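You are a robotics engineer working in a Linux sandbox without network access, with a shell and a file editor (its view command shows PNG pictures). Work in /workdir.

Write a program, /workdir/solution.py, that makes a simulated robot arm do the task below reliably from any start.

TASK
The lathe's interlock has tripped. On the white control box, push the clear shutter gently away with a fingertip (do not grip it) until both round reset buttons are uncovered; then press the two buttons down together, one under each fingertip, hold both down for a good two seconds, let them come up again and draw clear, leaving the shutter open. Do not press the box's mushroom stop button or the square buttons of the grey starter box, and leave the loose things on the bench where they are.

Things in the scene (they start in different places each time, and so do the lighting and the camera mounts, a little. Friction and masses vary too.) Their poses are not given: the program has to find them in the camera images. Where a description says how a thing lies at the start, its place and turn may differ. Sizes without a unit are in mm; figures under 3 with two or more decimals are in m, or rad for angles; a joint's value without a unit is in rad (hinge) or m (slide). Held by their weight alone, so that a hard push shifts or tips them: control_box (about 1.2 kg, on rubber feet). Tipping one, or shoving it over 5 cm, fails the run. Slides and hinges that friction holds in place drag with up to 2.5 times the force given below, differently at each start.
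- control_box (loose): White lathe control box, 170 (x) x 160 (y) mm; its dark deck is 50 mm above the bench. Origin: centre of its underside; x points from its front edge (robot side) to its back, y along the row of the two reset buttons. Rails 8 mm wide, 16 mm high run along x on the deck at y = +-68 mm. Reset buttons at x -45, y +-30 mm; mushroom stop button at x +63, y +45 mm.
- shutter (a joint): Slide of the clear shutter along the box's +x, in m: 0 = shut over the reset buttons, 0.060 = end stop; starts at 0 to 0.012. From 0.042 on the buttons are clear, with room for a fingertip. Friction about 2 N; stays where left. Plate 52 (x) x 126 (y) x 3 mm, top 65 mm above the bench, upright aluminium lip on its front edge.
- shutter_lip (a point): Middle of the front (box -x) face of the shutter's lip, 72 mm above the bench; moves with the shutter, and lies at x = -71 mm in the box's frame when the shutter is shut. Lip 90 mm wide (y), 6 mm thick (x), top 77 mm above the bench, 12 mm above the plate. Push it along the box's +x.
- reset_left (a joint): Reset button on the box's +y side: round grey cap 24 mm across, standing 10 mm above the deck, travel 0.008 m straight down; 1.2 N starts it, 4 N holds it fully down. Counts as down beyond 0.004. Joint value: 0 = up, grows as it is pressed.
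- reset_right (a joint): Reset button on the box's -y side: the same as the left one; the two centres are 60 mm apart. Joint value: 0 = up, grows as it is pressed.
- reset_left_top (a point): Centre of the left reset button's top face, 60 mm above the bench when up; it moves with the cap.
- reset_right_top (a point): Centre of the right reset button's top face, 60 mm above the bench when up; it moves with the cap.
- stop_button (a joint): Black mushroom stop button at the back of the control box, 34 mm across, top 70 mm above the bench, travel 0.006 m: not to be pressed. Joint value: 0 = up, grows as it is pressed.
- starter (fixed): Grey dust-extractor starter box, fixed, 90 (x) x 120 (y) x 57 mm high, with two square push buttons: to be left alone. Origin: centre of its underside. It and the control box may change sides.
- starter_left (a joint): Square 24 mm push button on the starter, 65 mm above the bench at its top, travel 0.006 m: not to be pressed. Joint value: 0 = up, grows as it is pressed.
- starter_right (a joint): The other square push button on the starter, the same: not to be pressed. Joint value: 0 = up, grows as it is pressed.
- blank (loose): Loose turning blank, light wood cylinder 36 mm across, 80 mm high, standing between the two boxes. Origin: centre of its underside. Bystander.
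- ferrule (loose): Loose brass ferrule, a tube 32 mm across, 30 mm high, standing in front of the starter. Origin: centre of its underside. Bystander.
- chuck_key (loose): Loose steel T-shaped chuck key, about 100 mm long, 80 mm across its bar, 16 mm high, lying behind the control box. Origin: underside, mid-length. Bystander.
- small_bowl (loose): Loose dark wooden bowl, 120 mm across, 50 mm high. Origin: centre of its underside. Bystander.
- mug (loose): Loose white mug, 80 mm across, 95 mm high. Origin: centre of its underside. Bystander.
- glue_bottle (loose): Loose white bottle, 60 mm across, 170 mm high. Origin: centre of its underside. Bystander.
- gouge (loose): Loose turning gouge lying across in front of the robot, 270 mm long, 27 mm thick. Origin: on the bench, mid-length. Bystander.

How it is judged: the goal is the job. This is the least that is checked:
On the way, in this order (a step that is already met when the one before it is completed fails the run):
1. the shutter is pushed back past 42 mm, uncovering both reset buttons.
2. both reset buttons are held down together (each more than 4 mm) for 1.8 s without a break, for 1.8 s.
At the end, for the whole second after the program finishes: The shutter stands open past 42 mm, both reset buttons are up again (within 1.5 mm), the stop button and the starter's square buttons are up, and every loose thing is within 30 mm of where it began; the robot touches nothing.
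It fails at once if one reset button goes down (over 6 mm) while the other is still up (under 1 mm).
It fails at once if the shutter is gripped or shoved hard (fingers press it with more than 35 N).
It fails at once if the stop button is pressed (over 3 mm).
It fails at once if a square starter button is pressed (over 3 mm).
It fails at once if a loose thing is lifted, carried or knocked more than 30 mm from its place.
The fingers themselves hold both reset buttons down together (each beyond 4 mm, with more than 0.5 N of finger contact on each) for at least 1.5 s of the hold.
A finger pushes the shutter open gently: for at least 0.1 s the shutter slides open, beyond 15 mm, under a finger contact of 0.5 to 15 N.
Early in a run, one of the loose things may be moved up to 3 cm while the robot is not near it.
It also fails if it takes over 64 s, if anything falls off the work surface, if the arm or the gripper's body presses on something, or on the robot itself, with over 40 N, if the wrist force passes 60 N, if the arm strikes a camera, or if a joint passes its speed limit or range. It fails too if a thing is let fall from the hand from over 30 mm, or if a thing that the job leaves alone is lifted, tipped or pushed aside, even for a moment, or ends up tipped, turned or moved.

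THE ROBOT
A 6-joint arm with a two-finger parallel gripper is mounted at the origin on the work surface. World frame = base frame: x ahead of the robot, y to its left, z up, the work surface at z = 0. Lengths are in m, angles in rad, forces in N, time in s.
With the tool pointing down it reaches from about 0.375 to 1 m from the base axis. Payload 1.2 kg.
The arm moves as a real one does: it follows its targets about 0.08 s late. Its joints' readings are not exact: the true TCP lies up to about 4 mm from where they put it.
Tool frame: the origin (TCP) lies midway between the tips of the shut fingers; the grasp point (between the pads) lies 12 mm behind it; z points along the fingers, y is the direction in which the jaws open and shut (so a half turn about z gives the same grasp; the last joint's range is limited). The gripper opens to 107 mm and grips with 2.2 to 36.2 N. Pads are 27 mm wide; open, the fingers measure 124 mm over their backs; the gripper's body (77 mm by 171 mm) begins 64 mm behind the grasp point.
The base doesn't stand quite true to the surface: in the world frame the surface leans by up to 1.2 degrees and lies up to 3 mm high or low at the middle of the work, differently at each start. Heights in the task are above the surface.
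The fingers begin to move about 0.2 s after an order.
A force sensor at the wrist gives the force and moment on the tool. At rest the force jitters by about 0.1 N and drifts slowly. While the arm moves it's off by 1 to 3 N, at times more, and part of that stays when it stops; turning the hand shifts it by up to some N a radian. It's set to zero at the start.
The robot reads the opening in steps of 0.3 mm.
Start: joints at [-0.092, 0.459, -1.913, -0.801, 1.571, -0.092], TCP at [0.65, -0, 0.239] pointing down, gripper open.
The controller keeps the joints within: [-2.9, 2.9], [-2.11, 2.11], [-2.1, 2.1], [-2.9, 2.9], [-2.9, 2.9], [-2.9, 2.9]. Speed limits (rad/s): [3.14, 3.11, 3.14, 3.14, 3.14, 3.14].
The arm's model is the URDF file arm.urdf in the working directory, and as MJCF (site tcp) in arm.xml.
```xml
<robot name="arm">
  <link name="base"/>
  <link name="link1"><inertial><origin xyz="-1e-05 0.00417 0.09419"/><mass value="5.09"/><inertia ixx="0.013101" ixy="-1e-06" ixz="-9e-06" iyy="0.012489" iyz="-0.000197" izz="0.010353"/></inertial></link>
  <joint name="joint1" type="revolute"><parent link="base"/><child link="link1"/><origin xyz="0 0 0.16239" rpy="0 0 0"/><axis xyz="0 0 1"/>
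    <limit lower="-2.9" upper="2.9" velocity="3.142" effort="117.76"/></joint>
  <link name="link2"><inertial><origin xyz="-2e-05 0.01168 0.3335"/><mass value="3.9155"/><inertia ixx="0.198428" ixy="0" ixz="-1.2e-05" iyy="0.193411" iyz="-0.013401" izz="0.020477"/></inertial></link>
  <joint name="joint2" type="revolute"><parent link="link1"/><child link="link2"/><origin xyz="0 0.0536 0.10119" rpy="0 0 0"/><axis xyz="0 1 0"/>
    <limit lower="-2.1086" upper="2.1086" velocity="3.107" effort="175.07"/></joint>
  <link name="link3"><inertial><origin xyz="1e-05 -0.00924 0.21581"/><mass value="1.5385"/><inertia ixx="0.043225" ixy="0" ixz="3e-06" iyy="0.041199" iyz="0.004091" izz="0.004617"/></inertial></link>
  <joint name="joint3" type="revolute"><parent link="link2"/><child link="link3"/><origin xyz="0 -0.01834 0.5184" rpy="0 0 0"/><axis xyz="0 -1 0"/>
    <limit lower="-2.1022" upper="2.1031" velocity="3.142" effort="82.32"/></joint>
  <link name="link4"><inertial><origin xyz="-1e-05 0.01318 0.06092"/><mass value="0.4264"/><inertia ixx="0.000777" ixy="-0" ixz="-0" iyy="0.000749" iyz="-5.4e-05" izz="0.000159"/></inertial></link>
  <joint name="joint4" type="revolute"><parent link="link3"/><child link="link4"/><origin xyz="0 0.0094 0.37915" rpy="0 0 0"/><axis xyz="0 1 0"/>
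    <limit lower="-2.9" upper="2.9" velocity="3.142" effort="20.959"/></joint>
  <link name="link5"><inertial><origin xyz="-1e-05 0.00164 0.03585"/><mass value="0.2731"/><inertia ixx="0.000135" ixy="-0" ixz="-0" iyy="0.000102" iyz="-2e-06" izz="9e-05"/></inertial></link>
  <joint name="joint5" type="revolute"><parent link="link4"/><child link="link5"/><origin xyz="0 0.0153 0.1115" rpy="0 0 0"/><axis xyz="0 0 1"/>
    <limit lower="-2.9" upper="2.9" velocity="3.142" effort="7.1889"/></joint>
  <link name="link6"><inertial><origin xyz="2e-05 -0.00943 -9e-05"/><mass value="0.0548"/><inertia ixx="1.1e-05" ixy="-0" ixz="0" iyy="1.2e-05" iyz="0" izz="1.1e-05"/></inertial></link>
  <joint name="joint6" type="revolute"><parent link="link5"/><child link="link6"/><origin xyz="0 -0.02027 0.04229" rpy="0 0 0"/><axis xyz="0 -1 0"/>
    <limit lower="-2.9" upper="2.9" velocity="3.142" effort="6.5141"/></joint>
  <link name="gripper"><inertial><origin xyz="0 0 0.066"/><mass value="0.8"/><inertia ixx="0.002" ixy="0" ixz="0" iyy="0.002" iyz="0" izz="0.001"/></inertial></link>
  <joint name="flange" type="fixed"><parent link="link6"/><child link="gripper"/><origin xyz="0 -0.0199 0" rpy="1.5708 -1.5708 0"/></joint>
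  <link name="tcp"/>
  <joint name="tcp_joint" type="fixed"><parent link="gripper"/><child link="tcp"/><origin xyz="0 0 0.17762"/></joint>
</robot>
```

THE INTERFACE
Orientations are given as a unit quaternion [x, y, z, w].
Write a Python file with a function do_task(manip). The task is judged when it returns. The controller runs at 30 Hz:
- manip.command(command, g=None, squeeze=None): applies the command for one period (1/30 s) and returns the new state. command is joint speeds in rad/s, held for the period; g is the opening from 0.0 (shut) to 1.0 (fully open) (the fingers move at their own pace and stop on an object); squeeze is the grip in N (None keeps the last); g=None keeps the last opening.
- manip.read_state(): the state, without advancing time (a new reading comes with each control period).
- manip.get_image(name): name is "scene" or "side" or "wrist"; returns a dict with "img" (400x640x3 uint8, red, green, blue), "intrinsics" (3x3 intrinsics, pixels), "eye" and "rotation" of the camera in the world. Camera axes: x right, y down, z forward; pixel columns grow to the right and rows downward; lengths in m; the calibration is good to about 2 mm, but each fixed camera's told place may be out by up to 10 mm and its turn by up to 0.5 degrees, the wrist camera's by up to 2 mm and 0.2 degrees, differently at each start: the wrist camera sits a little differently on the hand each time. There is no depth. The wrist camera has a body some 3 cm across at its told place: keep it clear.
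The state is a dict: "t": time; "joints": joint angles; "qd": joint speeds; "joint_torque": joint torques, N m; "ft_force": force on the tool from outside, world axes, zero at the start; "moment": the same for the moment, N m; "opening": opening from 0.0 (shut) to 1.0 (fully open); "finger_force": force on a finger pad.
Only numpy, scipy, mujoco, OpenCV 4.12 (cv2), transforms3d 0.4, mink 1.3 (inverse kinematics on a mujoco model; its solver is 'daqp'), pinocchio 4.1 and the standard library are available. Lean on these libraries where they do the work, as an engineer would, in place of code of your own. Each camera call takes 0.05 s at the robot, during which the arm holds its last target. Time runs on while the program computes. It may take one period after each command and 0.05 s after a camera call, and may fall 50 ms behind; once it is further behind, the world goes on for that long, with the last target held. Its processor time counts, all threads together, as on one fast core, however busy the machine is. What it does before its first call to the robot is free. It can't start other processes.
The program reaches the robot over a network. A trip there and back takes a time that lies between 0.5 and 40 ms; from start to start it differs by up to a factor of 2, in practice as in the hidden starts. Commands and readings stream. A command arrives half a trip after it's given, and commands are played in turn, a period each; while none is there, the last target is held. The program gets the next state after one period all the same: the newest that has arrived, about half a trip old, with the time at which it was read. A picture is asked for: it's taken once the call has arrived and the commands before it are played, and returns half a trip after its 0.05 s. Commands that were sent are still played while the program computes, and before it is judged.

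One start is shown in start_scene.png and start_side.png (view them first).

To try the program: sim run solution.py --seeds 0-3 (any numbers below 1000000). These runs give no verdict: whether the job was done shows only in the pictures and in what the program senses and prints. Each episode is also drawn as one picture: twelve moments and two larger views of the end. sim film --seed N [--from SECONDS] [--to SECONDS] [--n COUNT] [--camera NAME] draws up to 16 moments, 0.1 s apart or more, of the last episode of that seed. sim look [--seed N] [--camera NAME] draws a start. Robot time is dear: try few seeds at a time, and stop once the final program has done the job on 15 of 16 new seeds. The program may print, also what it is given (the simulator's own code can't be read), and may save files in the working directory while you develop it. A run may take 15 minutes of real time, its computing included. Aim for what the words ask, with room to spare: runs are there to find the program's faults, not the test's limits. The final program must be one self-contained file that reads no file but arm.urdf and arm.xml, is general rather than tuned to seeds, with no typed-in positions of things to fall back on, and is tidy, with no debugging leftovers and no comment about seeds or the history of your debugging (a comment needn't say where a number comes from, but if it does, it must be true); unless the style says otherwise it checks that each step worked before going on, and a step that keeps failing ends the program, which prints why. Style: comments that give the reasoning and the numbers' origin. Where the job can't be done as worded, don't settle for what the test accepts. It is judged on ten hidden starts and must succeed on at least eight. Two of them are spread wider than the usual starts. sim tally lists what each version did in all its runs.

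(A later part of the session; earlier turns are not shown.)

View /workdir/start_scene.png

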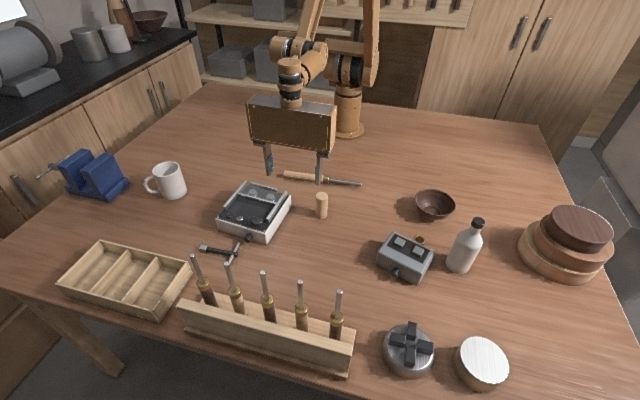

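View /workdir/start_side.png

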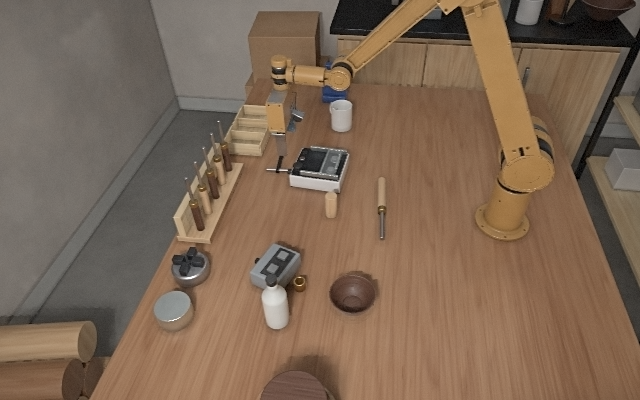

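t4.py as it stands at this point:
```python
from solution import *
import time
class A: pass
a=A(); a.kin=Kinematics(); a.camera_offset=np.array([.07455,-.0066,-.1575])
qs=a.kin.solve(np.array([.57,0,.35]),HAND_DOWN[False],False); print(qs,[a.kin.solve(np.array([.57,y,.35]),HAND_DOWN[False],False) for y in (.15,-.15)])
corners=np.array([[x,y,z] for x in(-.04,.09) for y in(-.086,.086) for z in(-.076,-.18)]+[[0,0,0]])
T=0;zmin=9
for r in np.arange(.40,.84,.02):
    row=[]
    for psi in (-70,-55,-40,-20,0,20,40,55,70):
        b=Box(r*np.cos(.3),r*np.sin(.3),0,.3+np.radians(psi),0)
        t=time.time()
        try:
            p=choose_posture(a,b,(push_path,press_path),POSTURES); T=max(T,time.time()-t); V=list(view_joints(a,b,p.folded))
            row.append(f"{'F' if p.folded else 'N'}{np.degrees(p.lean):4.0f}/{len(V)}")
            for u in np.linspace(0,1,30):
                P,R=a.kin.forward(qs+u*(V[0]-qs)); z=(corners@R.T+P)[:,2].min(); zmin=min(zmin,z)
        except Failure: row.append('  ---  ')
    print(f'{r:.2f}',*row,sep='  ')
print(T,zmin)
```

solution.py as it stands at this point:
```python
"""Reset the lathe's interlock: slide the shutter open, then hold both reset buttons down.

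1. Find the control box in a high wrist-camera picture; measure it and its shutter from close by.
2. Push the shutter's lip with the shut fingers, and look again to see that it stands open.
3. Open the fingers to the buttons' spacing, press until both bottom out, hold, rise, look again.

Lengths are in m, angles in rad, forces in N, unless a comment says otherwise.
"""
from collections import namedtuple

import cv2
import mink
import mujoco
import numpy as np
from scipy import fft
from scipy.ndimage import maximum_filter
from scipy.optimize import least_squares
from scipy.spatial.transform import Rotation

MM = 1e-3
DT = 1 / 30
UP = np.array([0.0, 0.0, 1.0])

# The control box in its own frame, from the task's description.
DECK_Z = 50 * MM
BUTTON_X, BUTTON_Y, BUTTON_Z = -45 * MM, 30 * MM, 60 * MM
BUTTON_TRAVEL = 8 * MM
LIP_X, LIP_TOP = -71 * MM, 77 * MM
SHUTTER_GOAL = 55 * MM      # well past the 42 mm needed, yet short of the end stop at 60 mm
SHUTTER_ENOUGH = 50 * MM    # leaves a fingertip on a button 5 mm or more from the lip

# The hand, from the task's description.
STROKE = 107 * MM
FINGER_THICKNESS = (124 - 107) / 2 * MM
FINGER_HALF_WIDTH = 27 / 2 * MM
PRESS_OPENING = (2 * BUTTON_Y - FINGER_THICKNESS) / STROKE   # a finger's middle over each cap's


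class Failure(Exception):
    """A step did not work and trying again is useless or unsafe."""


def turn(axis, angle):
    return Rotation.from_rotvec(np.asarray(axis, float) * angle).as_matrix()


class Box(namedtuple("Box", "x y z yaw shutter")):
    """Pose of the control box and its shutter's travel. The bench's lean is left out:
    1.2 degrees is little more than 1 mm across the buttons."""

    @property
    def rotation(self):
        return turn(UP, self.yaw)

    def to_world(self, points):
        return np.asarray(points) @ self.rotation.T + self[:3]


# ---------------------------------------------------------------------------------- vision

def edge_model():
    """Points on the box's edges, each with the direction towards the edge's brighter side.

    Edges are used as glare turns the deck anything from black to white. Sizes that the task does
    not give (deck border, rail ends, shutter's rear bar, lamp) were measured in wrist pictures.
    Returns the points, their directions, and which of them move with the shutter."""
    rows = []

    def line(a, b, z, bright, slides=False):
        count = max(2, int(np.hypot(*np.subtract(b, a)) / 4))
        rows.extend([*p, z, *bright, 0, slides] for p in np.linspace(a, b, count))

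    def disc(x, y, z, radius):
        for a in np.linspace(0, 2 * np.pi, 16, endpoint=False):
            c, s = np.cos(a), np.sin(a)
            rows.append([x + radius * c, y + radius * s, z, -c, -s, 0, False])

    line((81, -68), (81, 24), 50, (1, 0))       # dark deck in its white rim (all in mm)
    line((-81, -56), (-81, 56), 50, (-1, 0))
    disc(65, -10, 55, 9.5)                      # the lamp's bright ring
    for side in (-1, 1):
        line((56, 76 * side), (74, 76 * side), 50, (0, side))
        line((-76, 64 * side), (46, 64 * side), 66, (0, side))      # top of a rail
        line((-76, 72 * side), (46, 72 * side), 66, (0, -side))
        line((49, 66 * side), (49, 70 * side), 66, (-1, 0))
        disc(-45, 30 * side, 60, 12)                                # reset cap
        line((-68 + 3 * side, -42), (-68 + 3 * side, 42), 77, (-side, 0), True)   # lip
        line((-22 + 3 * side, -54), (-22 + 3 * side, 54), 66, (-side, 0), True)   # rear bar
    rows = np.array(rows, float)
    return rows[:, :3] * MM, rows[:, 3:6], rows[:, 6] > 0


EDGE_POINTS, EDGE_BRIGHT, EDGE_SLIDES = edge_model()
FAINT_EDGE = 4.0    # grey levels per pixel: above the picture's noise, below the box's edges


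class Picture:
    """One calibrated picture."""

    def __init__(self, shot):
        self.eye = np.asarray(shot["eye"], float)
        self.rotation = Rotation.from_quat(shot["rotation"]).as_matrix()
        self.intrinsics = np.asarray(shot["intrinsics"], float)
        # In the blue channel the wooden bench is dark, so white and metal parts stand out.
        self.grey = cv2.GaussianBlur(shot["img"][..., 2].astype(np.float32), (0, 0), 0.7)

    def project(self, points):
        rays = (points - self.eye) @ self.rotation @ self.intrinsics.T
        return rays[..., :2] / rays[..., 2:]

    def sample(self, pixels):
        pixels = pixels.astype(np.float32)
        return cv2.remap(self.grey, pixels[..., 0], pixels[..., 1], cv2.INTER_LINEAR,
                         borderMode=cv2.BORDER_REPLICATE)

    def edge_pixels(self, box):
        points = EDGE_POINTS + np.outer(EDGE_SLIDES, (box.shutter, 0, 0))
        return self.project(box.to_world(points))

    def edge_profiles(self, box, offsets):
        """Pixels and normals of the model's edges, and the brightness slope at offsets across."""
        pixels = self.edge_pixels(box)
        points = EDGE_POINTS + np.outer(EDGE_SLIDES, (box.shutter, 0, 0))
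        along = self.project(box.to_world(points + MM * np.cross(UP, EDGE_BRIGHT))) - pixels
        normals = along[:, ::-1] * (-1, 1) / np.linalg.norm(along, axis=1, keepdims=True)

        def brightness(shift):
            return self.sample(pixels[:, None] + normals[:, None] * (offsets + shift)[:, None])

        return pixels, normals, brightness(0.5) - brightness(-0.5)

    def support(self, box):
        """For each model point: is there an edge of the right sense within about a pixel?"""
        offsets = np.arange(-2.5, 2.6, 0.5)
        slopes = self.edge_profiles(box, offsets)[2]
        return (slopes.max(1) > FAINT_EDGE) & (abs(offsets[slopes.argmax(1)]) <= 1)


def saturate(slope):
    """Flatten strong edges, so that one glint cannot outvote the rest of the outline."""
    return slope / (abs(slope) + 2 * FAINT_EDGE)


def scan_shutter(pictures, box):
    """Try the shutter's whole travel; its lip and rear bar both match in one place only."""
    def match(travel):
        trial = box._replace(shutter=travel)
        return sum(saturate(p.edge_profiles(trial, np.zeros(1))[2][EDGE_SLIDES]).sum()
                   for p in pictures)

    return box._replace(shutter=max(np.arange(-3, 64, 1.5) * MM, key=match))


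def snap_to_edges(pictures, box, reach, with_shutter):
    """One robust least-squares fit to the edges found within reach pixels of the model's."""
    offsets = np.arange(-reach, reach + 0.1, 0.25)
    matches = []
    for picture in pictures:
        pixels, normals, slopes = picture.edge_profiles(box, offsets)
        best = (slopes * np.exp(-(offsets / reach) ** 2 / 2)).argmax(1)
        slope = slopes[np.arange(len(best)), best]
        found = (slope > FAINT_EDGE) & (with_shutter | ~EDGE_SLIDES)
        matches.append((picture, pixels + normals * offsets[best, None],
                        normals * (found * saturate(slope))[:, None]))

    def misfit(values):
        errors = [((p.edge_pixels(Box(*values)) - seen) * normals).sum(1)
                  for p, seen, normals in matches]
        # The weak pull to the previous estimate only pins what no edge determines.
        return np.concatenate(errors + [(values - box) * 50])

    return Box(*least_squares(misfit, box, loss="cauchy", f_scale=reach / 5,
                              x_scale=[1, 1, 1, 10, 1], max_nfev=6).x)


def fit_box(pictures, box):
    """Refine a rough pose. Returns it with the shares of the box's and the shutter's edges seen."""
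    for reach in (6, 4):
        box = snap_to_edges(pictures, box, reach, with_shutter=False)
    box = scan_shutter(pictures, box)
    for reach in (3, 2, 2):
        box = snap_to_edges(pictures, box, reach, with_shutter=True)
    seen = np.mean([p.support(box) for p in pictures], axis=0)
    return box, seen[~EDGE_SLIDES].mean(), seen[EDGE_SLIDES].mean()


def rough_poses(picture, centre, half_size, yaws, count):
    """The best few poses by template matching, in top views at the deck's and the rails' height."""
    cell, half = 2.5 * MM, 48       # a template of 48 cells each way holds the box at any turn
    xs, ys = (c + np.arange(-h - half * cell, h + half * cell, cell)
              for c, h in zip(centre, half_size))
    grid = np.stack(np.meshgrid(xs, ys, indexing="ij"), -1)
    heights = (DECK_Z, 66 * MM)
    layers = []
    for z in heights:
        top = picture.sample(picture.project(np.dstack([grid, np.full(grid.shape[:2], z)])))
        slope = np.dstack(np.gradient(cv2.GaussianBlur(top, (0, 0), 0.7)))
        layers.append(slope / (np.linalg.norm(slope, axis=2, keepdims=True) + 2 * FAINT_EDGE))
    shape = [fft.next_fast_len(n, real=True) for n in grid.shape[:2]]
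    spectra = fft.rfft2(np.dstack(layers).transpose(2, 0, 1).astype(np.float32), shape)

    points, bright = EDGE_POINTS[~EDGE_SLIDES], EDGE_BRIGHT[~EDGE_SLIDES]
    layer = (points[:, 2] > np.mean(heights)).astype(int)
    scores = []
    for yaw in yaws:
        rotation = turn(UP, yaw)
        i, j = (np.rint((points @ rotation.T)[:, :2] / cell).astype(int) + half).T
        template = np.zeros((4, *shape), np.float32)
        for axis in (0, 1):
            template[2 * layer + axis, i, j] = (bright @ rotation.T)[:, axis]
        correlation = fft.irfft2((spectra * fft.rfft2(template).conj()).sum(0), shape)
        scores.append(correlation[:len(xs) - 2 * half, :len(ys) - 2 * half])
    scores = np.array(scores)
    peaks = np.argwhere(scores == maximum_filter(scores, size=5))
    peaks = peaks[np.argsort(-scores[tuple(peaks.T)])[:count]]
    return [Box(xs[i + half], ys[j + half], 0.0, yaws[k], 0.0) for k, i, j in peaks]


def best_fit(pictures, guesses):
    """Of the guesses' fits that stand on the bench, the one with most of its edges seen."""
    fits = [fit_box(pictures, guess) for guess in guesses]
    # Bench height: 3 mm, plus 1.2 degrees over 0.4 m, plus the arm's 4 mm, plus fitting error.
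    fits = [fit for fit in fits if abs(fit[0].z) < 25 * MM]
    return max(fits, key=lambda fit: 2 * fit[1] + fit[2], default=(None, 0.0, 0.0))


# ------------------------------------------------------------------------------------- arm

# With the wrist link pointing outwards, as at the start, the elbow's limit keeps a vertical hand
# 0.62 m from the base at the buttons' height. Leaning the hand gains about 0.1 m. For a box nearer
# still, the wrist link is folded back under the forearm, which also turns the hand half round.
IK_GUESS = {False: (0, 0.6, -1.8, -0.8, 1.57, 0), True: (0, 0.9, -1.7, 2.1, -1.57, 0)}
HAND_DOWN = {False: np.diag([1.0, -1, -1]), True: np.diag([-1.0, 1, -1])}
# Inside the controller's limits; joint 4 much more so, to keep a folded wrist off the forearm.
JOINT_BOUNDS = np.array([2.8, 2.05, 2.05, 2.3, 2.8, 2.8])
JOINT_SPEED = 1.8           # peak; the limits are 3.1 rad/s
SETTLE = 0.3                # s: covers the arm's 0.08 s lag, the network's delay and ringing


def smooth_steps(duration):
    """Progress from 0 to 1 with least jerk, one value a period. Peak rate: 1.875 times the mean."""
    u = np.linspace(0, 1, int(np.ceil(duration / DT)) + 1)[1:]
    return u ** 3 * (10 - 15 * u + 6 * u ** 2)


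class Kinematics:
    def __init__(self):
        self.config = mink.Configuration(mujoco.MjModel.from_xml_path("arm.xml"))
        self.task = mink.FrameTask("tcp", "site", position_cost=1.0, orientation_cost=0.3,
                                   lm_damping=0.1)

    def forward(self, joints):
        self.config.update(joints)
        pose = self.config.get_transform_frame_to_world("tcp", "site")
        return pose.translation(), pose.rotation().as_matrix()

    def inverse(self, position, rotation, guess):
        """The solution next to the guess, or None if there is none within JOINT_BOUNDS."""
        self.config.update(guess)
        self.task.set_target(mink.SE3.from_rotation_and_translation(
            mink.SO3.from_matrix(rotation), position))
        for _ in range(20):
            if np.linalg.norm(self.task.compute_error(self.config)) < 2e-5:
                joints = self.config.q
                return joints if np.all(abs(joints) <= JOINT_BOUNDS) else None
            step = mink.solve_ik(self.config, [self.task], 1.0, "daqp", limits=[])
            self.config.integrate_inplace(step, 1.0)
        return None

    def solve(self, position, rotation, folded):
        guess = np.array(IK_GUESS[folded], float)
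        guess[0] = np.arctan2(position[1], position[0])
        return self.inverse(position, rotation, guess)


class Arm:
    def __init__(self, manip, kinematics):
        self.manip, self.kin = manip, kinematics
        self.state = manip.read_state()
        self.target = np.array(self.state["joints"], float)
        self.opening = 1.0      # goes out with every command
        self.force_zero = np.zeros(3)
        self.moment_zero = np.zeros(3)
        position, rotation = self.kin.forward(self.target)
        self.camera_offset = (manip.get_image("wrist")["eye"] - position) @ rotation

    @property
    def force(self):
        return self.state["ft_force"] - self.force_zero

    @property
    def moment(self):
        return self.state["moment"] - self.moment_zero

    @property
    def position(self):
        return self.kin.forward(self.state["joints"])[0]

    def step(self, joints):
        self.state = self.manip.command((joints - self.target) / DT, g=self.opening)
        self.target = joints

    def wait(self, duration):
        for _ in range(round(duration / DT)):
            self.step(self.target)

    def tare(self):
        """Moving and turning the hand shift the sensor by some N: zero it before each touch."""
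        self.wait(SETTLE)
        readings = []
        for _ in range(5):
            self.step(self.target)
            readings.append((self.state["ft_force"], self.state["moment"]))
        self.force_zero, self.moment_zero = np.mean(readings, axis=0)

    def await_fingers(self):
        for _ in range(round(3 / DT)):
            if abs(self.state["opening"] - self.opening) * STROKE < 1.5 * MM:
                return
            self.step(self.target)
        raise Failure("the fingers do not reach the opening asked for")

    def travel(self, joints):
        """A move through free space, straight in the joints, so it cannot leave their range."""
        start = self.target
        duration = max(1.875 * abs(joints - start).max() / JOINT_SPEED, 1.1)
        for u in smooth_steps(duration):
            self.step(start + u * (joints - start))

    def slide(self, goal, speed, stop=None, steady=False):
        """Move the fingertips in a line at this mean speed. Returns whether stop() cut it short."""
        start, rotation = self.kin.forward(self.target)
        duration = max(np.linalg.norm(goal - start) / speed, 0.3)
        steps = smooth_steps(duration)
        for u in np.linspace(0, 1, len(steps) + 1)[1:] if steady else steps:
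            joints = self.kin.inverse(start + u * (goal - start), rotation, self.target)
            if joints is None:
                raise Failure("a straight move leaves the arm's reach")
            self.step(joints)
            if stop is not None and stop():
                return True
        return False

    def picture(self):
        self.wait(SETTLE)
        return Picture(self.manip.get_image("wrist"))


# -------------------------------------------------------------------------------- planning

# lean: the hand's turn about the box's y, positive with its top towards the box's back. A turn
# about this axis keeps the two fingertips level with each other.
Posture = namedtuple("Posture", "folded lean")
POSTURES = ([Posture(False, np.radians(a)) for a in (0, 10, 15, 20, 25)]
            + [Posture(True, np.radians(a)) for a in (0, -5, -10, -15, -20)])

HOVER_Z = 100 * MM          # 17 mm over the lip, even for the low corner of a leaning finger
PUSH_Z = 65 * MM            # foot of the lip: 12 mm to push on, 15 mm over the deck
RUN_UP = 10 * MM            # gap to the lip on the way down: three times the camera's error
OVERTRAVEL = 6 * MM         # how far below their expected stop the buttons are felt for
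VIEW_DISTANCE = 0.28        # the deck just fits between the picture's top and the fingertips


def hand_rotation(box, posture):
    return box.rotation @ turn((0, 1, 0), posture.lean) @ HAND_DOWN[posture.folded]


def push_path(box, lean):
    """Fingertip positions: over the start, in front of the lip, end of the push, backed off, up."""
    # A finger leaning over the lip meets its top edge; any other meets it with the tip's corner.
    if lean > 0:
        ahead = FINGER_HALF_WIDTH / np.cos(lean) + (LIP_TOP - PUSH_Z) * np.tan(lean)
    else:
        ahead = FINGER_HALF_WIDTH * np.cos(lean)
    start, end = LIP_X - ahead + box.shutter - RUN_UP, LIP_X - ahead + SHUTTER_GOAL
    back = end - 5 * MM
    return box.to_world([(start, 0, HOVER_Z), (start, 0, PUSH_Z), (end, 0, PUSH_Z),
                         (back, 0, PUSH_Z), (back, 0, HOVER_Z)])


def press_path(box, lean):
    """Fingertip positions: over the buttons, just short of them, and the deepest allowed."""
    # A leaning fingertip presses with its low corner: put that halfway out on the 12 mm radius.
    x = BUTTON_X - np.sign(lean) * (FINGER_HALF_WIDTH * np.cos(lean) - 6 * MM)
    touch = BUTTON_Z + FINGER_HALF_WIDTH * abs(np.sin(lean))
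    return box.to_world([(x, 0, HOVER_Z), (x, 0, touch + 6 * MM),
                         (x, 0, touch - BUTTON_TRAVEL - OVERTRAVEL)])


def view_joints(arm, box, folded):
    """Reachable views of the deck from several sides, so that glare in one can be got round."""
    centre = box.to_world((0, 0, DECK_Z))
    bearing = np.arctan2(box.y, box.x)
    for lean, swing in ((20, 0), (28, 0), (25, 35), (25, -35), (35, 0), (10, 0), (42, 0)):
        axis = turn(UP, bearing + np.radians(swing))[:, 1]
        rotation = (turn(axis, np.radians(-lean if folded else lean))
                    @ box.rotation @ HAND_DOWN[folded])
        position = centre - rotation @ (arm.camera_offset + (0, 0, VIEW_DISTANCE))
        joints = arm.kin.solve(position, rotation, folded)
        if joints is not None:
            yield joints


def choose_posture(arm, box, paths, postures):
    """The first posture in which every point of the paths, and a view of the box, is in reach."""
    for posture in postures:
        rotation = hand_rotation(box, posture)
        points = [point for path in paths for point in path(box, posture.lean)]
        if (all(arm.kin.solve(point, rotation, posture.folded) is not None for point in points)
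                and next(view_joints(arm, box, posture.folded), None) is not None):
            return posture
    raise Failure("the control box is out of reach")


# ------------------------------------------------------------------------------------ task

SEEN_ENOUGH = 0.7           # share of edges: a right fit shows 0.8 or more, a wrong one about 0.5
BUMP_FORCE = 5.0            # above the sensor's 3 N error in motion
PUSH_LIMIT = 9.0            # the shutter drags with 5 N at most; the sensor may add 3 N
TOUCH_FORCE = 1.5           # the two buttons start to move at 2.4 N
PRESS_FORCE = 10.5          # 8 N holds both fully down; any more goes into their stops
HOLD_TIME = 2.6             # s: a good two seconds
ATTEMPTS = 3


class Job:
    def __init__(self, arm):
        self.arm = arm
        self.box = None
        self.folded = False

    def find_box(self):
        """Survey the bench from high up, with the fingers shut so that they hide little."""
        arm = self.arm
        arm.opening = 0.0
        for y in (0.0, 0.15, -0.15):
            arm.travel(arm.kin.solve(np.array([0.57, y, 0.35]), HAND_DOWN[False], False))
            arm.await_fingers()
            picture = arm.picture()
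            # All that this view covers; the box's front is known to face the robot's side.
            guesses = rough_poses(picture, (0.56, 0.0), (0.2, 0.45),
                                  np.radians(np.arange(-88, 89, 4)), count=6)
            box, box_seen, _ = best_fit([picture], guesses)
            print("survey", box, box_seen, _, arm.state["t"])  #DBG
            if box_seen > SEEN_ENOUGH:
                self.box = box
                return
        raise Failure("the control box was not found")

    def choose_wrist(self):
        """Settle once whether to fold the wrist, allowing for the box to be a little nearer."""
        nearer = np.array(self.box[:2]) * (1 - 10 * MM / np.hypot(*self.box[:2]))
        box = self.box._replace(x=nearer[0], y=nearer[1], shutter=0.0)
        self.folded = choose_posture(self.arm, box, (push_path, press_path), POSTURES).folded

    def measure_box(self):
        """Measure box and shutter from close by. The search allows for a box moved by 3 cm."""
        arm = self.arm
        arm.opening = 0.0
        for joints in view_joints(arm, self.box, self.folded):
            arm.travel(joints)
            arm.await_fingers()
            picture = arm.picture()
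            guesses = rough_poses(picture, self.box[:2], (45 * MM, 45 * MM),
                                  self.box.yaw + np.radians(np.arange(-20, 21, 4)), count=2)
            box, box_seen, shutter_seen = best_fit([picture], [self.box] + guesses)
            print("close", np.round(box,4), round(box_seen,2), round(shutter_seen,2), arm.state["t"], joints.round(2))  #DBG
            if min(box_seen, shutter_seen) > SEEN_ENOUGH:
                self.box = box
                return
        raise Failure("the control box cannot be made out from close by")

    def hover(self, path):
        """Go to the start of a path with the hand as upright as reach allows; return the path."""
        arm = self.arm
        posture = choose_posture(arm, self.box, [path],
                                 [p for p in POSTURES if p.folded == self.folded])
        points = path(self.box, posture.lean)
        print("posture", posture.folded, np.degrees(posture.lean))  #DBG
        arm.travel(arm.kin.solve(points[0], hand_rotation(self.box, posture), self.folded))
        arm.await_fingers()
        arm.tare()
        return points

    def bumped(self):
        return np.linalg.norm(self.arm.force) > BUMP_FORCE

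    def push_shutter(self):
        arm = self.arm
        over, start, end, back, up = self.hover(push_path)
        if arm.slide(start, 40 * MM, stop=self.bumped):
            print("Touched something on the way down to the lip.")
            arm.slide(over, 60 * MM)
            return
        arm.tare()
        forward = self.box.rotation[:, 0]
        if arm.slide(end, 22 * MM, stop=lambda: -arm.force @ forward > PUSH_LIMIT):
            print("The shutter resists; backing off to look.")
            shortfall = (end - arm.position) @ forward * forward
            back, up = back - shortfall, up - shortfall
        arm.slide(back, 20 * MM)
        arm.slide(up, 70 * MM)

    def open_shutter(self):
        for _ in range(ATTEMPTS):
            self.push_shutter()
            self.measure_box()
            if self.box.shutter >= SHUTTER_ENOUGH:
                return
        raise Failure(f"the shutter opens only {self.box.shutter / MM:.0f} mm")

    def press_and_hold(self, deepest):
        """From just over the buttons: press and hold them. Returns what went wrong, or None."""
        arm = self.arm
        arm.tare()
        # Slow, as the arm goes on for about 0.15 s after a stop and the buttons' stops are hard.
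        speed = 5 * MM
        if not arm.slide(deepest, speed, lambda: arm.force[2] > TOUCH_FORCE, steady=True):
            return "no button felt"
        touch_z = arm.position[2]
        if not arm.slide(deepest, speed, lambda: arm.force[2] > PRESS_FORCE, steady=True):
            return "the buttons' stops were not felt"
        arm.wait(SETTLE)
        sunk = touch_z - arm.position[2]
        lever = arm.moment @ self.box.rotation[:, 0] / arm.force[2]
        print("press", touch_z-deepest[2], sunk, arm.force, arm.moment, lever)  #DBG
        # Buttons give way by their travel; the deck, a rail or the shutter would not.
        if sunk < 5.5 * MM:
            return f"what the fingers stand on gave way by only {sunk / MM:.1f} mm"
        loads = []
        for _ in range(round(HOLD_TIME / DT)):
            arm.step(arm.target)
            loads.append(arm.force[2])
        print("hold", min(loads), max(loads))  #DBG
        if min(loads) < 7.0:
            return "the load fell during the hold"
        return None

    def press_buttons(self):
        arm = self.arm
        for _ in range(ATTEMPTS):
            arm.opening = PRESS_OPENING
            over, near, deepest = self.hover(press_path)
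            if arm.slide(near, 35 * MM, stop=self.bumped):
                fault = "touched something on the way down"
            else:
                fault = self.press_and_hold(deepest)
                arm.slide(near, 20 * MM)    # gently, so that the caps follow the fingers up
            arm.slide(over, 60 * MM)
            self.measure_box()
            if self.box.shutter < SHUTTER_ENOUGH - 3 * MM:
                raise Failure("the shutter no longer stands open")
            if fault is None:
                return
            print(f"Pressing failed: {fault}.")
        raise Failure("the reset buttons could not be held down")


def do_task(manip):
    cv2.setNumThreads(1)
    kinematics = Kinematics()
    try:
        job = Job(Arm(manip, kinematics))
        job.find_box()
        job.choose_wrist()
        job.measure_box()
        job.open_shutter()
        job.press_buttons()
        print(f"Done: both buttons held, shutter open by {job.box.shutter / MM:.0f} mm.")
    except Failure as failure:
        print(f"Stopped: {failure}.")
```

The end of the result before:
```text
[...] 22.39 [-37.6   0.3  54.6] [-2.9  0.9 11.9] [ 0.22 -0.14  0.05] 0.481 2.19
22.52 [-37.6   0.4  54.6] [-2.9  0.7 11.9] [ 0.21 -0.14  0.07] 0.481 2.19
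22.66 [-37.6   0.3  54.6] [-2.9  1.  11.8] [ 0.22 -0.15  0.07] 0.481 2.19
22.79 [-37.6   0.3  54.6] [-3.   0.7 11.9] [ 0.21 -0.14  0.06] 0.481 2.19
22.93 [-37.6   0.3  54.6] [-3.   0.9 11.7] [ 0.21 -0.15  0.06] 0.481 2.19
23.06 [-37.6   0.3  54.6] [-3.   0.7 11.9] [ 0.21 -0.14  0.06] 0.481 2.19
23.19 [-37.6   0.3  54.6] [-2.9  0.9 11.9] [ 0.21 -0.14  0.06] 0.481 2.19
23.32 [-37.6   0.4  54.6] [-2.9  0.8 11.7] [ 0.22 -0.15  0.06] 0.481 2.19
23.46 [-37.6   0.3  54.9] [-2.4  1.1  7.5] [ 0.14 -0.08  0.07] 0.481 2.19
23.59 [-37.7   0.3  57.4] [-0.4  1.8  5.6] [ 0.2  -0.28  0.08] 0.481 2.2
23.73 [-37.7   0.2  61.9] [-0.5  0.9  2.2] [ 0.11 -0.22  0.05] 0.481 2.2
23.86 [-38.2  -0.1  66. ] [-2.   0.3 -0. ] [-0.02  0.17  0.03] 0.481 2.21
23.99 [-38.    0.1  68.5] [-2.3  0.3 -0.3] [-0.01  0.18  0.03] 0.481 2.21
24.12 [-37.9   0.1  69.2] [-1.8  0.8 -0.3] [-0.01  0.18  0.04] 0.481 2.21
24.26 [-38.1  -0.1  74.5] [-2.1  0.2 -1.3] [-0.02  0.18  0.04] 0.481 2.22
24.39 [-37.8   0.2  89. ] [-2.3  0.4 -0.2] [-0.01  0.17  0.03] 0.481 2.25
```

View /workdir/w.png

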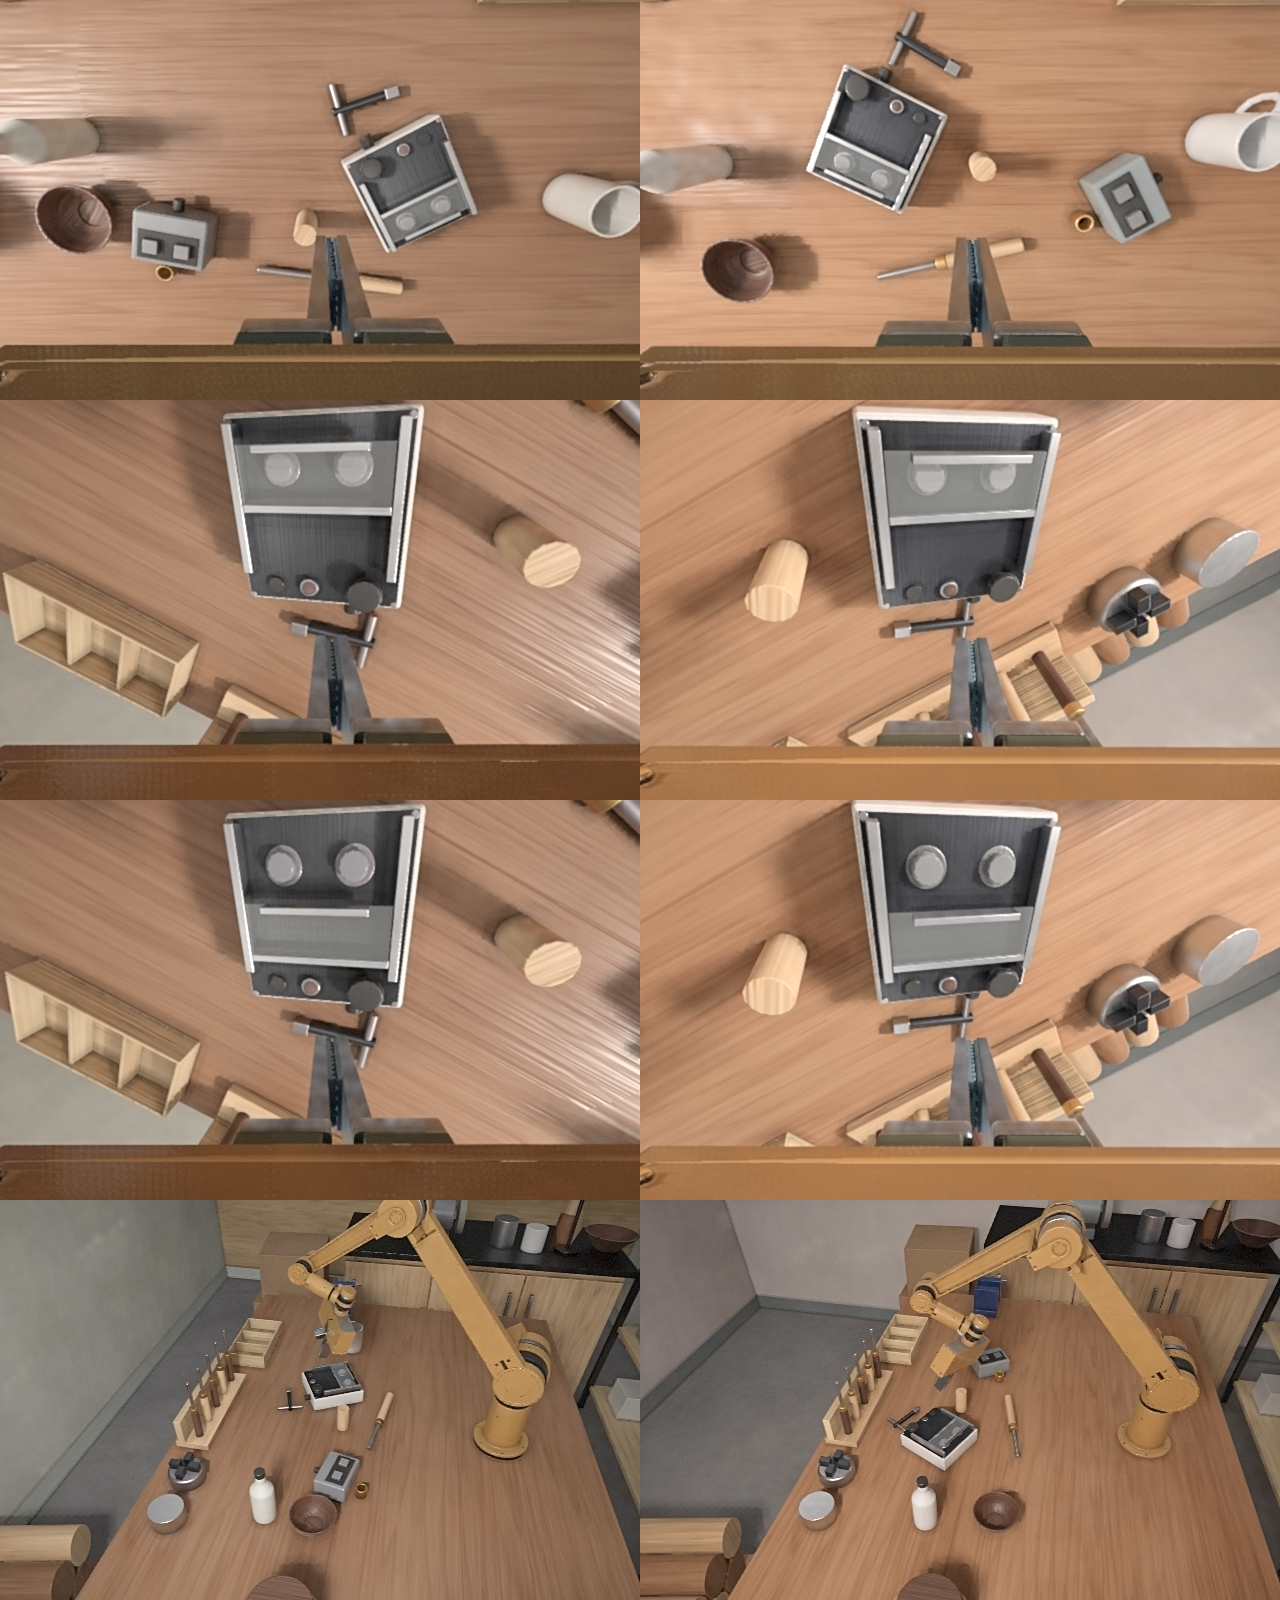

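```bash
cd /workdir; python - <<'E'
s=open('solution.py').read()
def rep(a,b):
    global s
    assert s.count(a)==1,a
    s=s.replace(a,b)
rep("np.array([2.8, 2.05, 2.05, 2.3, 2.8, 2.8])","np.array([2.8, 2.08, 2.08, 2.35, 2.8, 2.8])")
rep("Leaning the hand gains about 0.1 m. For a box nearer\n# still,","Leaning the hand gains about 0.1 m. For a box nearer\n# still,")
rep('''    def inverse(self, position, rotation, guess):
        """The solution next to the guess, or None if there is none within JOINT_BOUNDS."""''','''    def inverse(self, position, rotation, guess, margin=0.0):
        """The solution next to the guess, or None if none lies this margin inside JOINT_BOUNDS."""''')
rep("<= JOINT_BOUNDS) else","<= JOINT_BOUNDS - margin) else")
rep("def solve(self, position, rotation, folded):","def solve(self, position, rotation, folded, margin=0.0):")
rep("return self.inverse(position, rotation, guess)","return self.inverse(position, rotation, guess, margin)")
rep('''    @property
    def moment(self):
        return self.state["moment"] - self.moment_zero
''','''    @property
    def tip_moment(self):
        """The moment about the fingertips; the sensor gives it about the flange."""
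        lever = FLANGE_TO_TIP * self.kin.forward(self.state["joints"])[1][:, 2]
        return self.state["moment"] - self.moment_zero - np.cross(lever, self.force)
''')
rep("# The hand, from the task's description.\n","# The hand, from the task's description.\nFLANGE_TO_TIP = 177.6 * MM\n")
rep('''POSTURES = ([Posture(False, np.radians(a)) for a in (0, 10, 15, 20, 25)]
            + [Posture(True, np.radians(a)) for a in (0, -5, -10, -15, -20)])
''','''# In order of preference. The steepest leans are for a box at middle distance and turned far
# round; at 40 degrees the gripper's body still clears the lip by 15 mm.
POSTURES = ([Posture(False, np.radians(a)) for a in (0, 10, 15, 20, 25)]
            + [Posture(True, np.radians(a)) for a in (0, -5, -10, -15, -20)]
            + [Posture(False, np.radians(a)) for a in (30, 35, 40)])
''')
rep("HOVER_Z = 100 * MM          # 17 mm over the lip, even for the low corner of a leaning finger",
    "SURVEY_X, SURVEY_Z = 0.57, 0.35     # from here the wrist camera takes in the whole work area\nHOVER_Z = 100 * MM          # 14 mm or more over the lip, even for a leaning finger's low corner")
rep('''    if lean > 0:
        ahead = FINGER_HALF_WIDTH / np.cos(lean) + (LIP_TOP - PUSH_Z) * np.tan(lean)
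    else:
        ahead = FINGER_HALF_WIDTH * np.cos(lean)
''','''    z, ahead = PUSH_Z, FINGER_HALF_WIDTH * np.cos(lean)
    if lean > 0:
        z += FINGER_HALF_WIDTH * np.sin(lean)       # the low corner stays at PUSH_Z
        ahead += (LIP_TOP - PUSH_Z) * np.tan(lean)
''')
rep('''(start, 0, PUSH_Z), (end, 0, PUSH_Z),
                         (back, 0, PUSH_Z), (back''','''(start, 0, z), (end, 0, z),
                         (back, 0, z), (back''')
rep('''    # A leaning fingertip presses with its low corner: put that halfway out on the 12 mm radius.
    x = BUTTON_X - np.sign(lean) * (FINGER_HALF_WIDTH * np.cos(lean) - 6 * MM)
''','''    # A leaning fingertip presses with its low corner, so that goes on the middle of the cap; or
    # 5 mm short of it (the radius is 12 mm) when the rest of the tip points at the lip.
    x = BUTTON_X - np.sign(lean) * FINGER_HALF_WIDTH * np.cos(lean) - (5 * MM if lean < 0 else 0)
''')
rep("arm.camera_offset + (0, 0, VIEW_DISTANCE))","arm.camera_offset + VIEW_AIM)")
rep("VIEW_DISTANCE = 0.28        # the deck just fits between the picture's top and the fingertips",
    "# The deck's middle from the camera, in tool axes: the deck then fills the picture above the fingers.\nVIEW_AIM = (-12 * MM, 0.0, 0.28)")
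a=s.index("def choose_posture"); b=s.index("# ------------------------------------------------------------------------------------ task")
s=s[:a]+'''def choose_posture(arm, box, paths, margin, folded=None):
    """The first posture (with the given wrist, if any) that reaches the paths and a view."""
    for posture in POSTURES:
        if folded not in (None, posture.folded):
            continue
        rotation = hand_rotation(box, posture)
        points = [point for path in paths for point in path(box, posture.lean)]
        if (all(arm.kin.solve(p, rotation, posture.folded, margin) is not None for p in points)
                and next(view_joints(arm, box, posture.folded), None) is not None):
            return posture
    return None


'''+s[b:]
rep('''            arm.travel(arm.kin.solve(np.array([0.57, y, 0.35]), HAND_DOWN[False], False))
''','''            self.go_high(y)
''')
rep('''    def find_box(self):''','''    def go_high(self, y=0.0):
        position = np.array([SURVEY_X, y, SURVEY_Z])
        self.arm.travel(self.arm.kin.solve(position, HAND_DOWN[False], folded=False))

    def find_box(self):''')
a=s.index("    def choose_wrist"); b=s.index("    def measure_box")
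s=s[:a]+'''    def approach(self):
        """Fold the wrist if the box's place calls for it, and take the first close look."""
        def posture(folded=None):
            # 0.03 rad of margin is about 10 mm of reach: later looks cannot upset the choice.
            return choose_posture(self.arm, self.box, (push_path, press_path), 0.03, folded)

        for _ in range(2):
            chosen = posture()
            if chosen is None:
                break
            self.folded = chosen.folded
            self.measure_box()
            if posture(self.folded) is not None:
                return
            self.go_high()      # the box is not where it seemed; change the wrist well above it
        raise Failure("the control box is out of reach")

'''+s[b:]
rep('''        posture = choose_posture(arm, self.box, [path],
                                 [p for p in POSTURES if p.folded == self.folded])
''','''        # A straight line bends the elbow up to 0.01 rad more than its two ends do.
        posture = choose_posture(arm, self.box, [path], 0.01, self.folded)
        if posture is None:
            raise Failure("the control box is out of reach")
''')
rep('''        job.choose_wrist()
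        job.measure_box()
''','''        job.approach()
''')
a=s.index("    def press_and_hold"); b=s.index("    def press_buttons")
s=s[:a]+'''    def finger_loads(self):
        """The upward force on the left and the right fingertip, from their sum and moment."""
        half_difference = self.arm.tip_moment @ self.box.rotation[:, 0] / (2 * BUTTON_Y)
        return self.arm.force[2] / 2 + np.array([half_difference, -half_difference])

    def press_and_hold(self, deepest):
        """From just over the buttons: press and hold them. Returns what went wrong, or None."""
        arm = self.arm

        def sink(goal, force):
            # Slow, as the arm runs on for about 0.15 s and the buttons' stops are hard.
            return arm.slide(goal, 5 * MM, stop=lambda: arm.force[2] > force, steady=True)

        arm.tare()
        if not sink(deepest, TOUCH_FORCE):
            return "no button felt"
        touch = arm.position
        # One button must not go down alone: two push back with 5 N at 4 mm, one with only 2.6 N.
        if not sink(touch - 4 * MM * UP, PAIR_FORCE):
            return "only one button felt"
        if not sink(deepest, PRESS_FORCE):
            return "the buttons' stops were not felt"
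        arm.wait(SETTLE)
        # Buttons give way by most of their 8 mm; the deck, a rail or the shutter would not.
        sunk = (touch - arm.position)[2]
        print("press", ((touch-deepest)[2]*1e3).round(1), round(sunk*1e3,1), arm.force.round(1))  #DBG
        if sunk < 5.5 * MM:
            return f"what the fingers stand on gave way by only {sunk / MM:.1f} mm"
        loads = []
        for _ in range(round(HOLD_TIME / DT)):
            arm.step(arm.target)
            loads.append(self.finger_loads())
        print("hold", np.sum(loads,1).min(), np.mean(loads,0))  #DBG
        # Two buttons fully down carry 8 N, 4 N each; the split is only good to a newton or two.
        if np.sum(loads, axis=1).min() < 7.0 or np.mean(loads, axis=0).min() < 1.5:
            return "a finger lost its load during the hold"
        return None

'''+s[b:]
rep("PRESS_FORCE = 10.5 ","PAIR_FORCE = 3.6\nPRESS_FORCE = 10.5 ")
rep("PAIR_FORCE = 3.6\n","PAIR_FORCE = 3.6            # more than one button gives in its first 6 mm\n")
rep('print("survey", box, box_seen, _,','print("survey", np.round(box,4), round(box_seen,2),')
open('solution.py','w').write(s)
E
cat > t4.py <<'E'
from solution import *
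class A: pass
a=A(); a.kin=Kinematics(); a.camera_offset=np.array([.07455,-.0066,-.1575])
qs=a.kin.solve(np.array([.57,0,.35]),HAND_DOWN[False],False)
corners=np.array([[x,y,z] for x in(-.04,.04) for y in(-.086,.086) for z in(-.076,-.18)]+[[.09,0,-.14],[0,0,0]])
S=[]
for r in np.arange(.42,.76,.02):
    row=[]
    for psi in (-85,-75,-65,-55,-40,-20,0,20,40,55,65,75,85):
        az=-.35*np.sign(psi)
        b=Box(r*np.cos(az),r*np.sin(az),0,az+np.radians(psi),0)
        p=choose_posture(a,b,(push_path,press_path),.03)
        if p is None: row.append('  ---  '); continue
        V=list(view_joints(a,b,p.folded))
        row.append(f"{'F' if p.folded else 'N'}{np.degrees(p.lean):4.0f}/{len(V)}")
        def sweep(q0,q1):
            return np.array([corners@R.T+P for P,R in (a.kin.forward(q0+u*(q1-q0)) for u in np.linspace(0,1,30))])
        C=sweep(qs,V[0]); 
        H=[a.kin.solve(pp,hand_rotation(b,p),p.folded) for pp in (push_path(b,p.lean)[0],push_path(b,p.lean)[-1],press_path(b,p.lean)[0])]
        D=np.array([sweep(v,h) for v in V for h in H])
        S.append((r,psi,p.folded,C[:,-1,2].min(),C[:,:-1,2].min(),C[...,0][C[...,2]<.27].max(),D[:,:,-1,2].min(),D[:,:,:-1,2].min(),D[...,0].max()))
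    print(f'{r:.2f}',*row,sep='  ')
S=np.array(S); np.set_printoptions(precision=3,suppress=True,linewidth=150)
for k in (3,4,6,7): print(k,S[S[:,k].argmin()])
for k in (5,8): print(k,S[S[:,k].argmax()])
E
python t4.py
```

```text
0.42  F   0/4  F   0/4  F   0/4  F   0/4  F   0/5  F   0/5    ---    F   0/5  F   0/4  F   0/4  F   0/4  F   0/4  F   0/3
0.44  F   0/4  F   0/4  F   0/5  F   0/5  F   0/5  F   0/5  F   0/5  F   0/5  F   0/5  F   0/5  F   0/4  F   0/4  F   0/4
0.46  F   0/5  F   0/5  F   0/5  F   0/5  F   0/5  F   0/6  F   0/6  F   0/6  F   0/5  F   0/5  F   0/5  F   0/5  F   0/4
0.48  F   0/5  F   0/5  F   0/6  F   0/6  F   0/6  F   0/6  F   0/6  F   0/6  F   0/6  F   0/5  F   0/5  F   0/5  F   0/5
0.50  F   0/6  F   0/6  F   0/6  F   0/6  F   0/6  F   0/6  F   0/6  F   0/6  F   0/6  F   0/6  F   0/6  F   0/5  F   0/5
0.52    ---    F  -5/6  F  -5/6  F   0/6  F   0/7  F   0/6  F   0/6  F   0/6  F   0/6  F   0/6  F  -5/6    ---      ---  
0.54    ---    F -20/7  F  -5/7  F  -5/6  F  -5/6  F  -5/6  F   0/6  F  -5/6  F  -5/6  F  -5/7  F -10/6    ---      ---  
0.56    ---      ---    F -10/6  F -10/6  F  -5/6  F  -5/6  F  -5/6  F  -5/6  F  -5/6  F -10/6  F -15/6    ---      ---  
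0.58    ---      ---    F -15/6  F -10/6  F -10/6  F  -5/6  F  -5/6  F  -5/6  F -10/6  F -15/6    ---      ---      ---  
0.60    ---      ---    F -20/6  F -15/6  F -10/6  F -10/6  F -10/6  F -10/6  F -10/6  F -20/6    ---      ---      ---  
0.62    ---    N  40/7  N  35/7  F -20/6  F -15/6  F -10/6  F -10/6  F -10/6  F -15/6  N  35/7  N  40/7    ---      ---  
0.64  N   0/7  N  25/7  N  25/7  N  25/7  N  25/7  N  25/7  N  25/7  N  25/7  N  25/7  N  25/7  N  25/7  N  25/7  N   0/7
0.66  N   0/7  N   0/7  N  10/7  N  15/7  N  20/7  N  20/7  N  20/7  N  20/7  N  20/7  N  15/7  N  10/7  N   0/7  N   0/7
0.68  N   0/7  N   0/7  N   0/7  N  10/7  N  10/7  N  15/7  N  15/7  N  15/7  N  10/7  N  10/7  N   0/7  N   0/7  N   0/7
0.70  N   0/7  N   0/7  N   0/7  N   0/7  N  10/7  N  10/7  N  10/7  N  10/7  N  10/7  N   0/7  N   0/7  N   0/7  N   0/7
0.72  N   0/7  N   0/7  N   0/7  N   0/7  N   0/7  N  10/7  N  10/7  N  10/7  N   0/7  N   0/7  N   0/7  N   0/7  N   0/7
0.74  N   0/7  N   0/7  N   0/7  N   0/7  N   0/7  N   0/7  N   0/7  N   0/7  N   0/7  N   0/7  N   0/7  N   0/7  N   0/7
3 [ 0.68  85.     0.     0.165  0.206  0.772  0.087  0.126  0.881]
4 [ 0.42  85.     1.     0.165  0.176  0.513  0.1    0.174  0.481]
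6 [ 0.64  85.     0.     0.165  0.206  0.737  0.086  0.125  0.844]
7 [  0.62  -75.      0.      0.173   0.212   0.7     0.092   0.111   0.807]
5 [ 0.74  85.     0.     0.165  0.206  0.828  0.088  0.128  0.938]
8 [ 0.74  85.     0.     0.165  0.206  0.828  0.088  0.128  0.938]
```

```bash
cd /workdir; (cat solution.py; cat <<'E'

def do_task(manip):
    arm=Arm(manip,Kinematics()); j=Job(arm); arm.opening=0.; j.go_high()
    q=np.array([0.35,0.95,-1.15,2.3,-1.57,1.3]); arm.travel(q); arm.wait(.4)
    ims=[]; T=[]
    for k in range(130):
        if k%25==0 and k>0: ims.append(manip.get_image('side')['img'][...,::-1].copy())
        q=q+[0,0,0,.004,0,0]; arm.step(q); t=arm.state['joint_torque'][3]; T.append(t)
        if k%6==0: print(round(q[3],3),round(arm.state['joints'][3],3),round(t,2))
        if k>20 and abs(t-np.median(T[-14:-4]))>1.0: print('contact',arm.state['joints'][3],t); break
    ims.append(manip.get_image('side')['img'][...,::-1].copy())
    arm.step(q-[0,0,0,.02,0,0])
    cv2.imwrite('w.png',np.hstack([cv2.resize(i[20:260,110:330],None,fx=1.6,fy=1.6,interpolation=cv2.INTER_CUBIC) for i in ims]))
E
) > fold.py; sim run fold.py --seeds 3
```

View /workdir/w.png

```text
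seed 3: ran (11.05 s)
  peaks (forces smoothed over 0.04 s; joint_speed as a share of its limit): {'wrist_N': 0.82, 'joint_speed': 0.56}
  printed:
    2.304 2.299 1.85
    2.328 2.317 1.88
    2.352 2.341 1.92
    2.376 2.365 1.93
    2.4 2.389 1.97
    2.424 2.413 2.01
    2.448 2.437 2.04
    2.472 2.461 2.03
    2.496 2.485 2.08
    2.52 2.509 2.11
    2.544 2.533 2.13
    2.568 2.557 2.16
    2.592 2.581 2.16
    2.616 2.605 2.25
    2.64 2.629 2.2
    2.664 2.653 2.23
    2.688 2.677 2.24
    2.712 2.701 2.48
    2.736 2.725 2.27
    2.76 2.749 2.29
    2.784 2.773 2.3
    2.808 2.799 2.5
seed 3 drawn, picture: /workdir/pics/film_7_3.png
1 run
```

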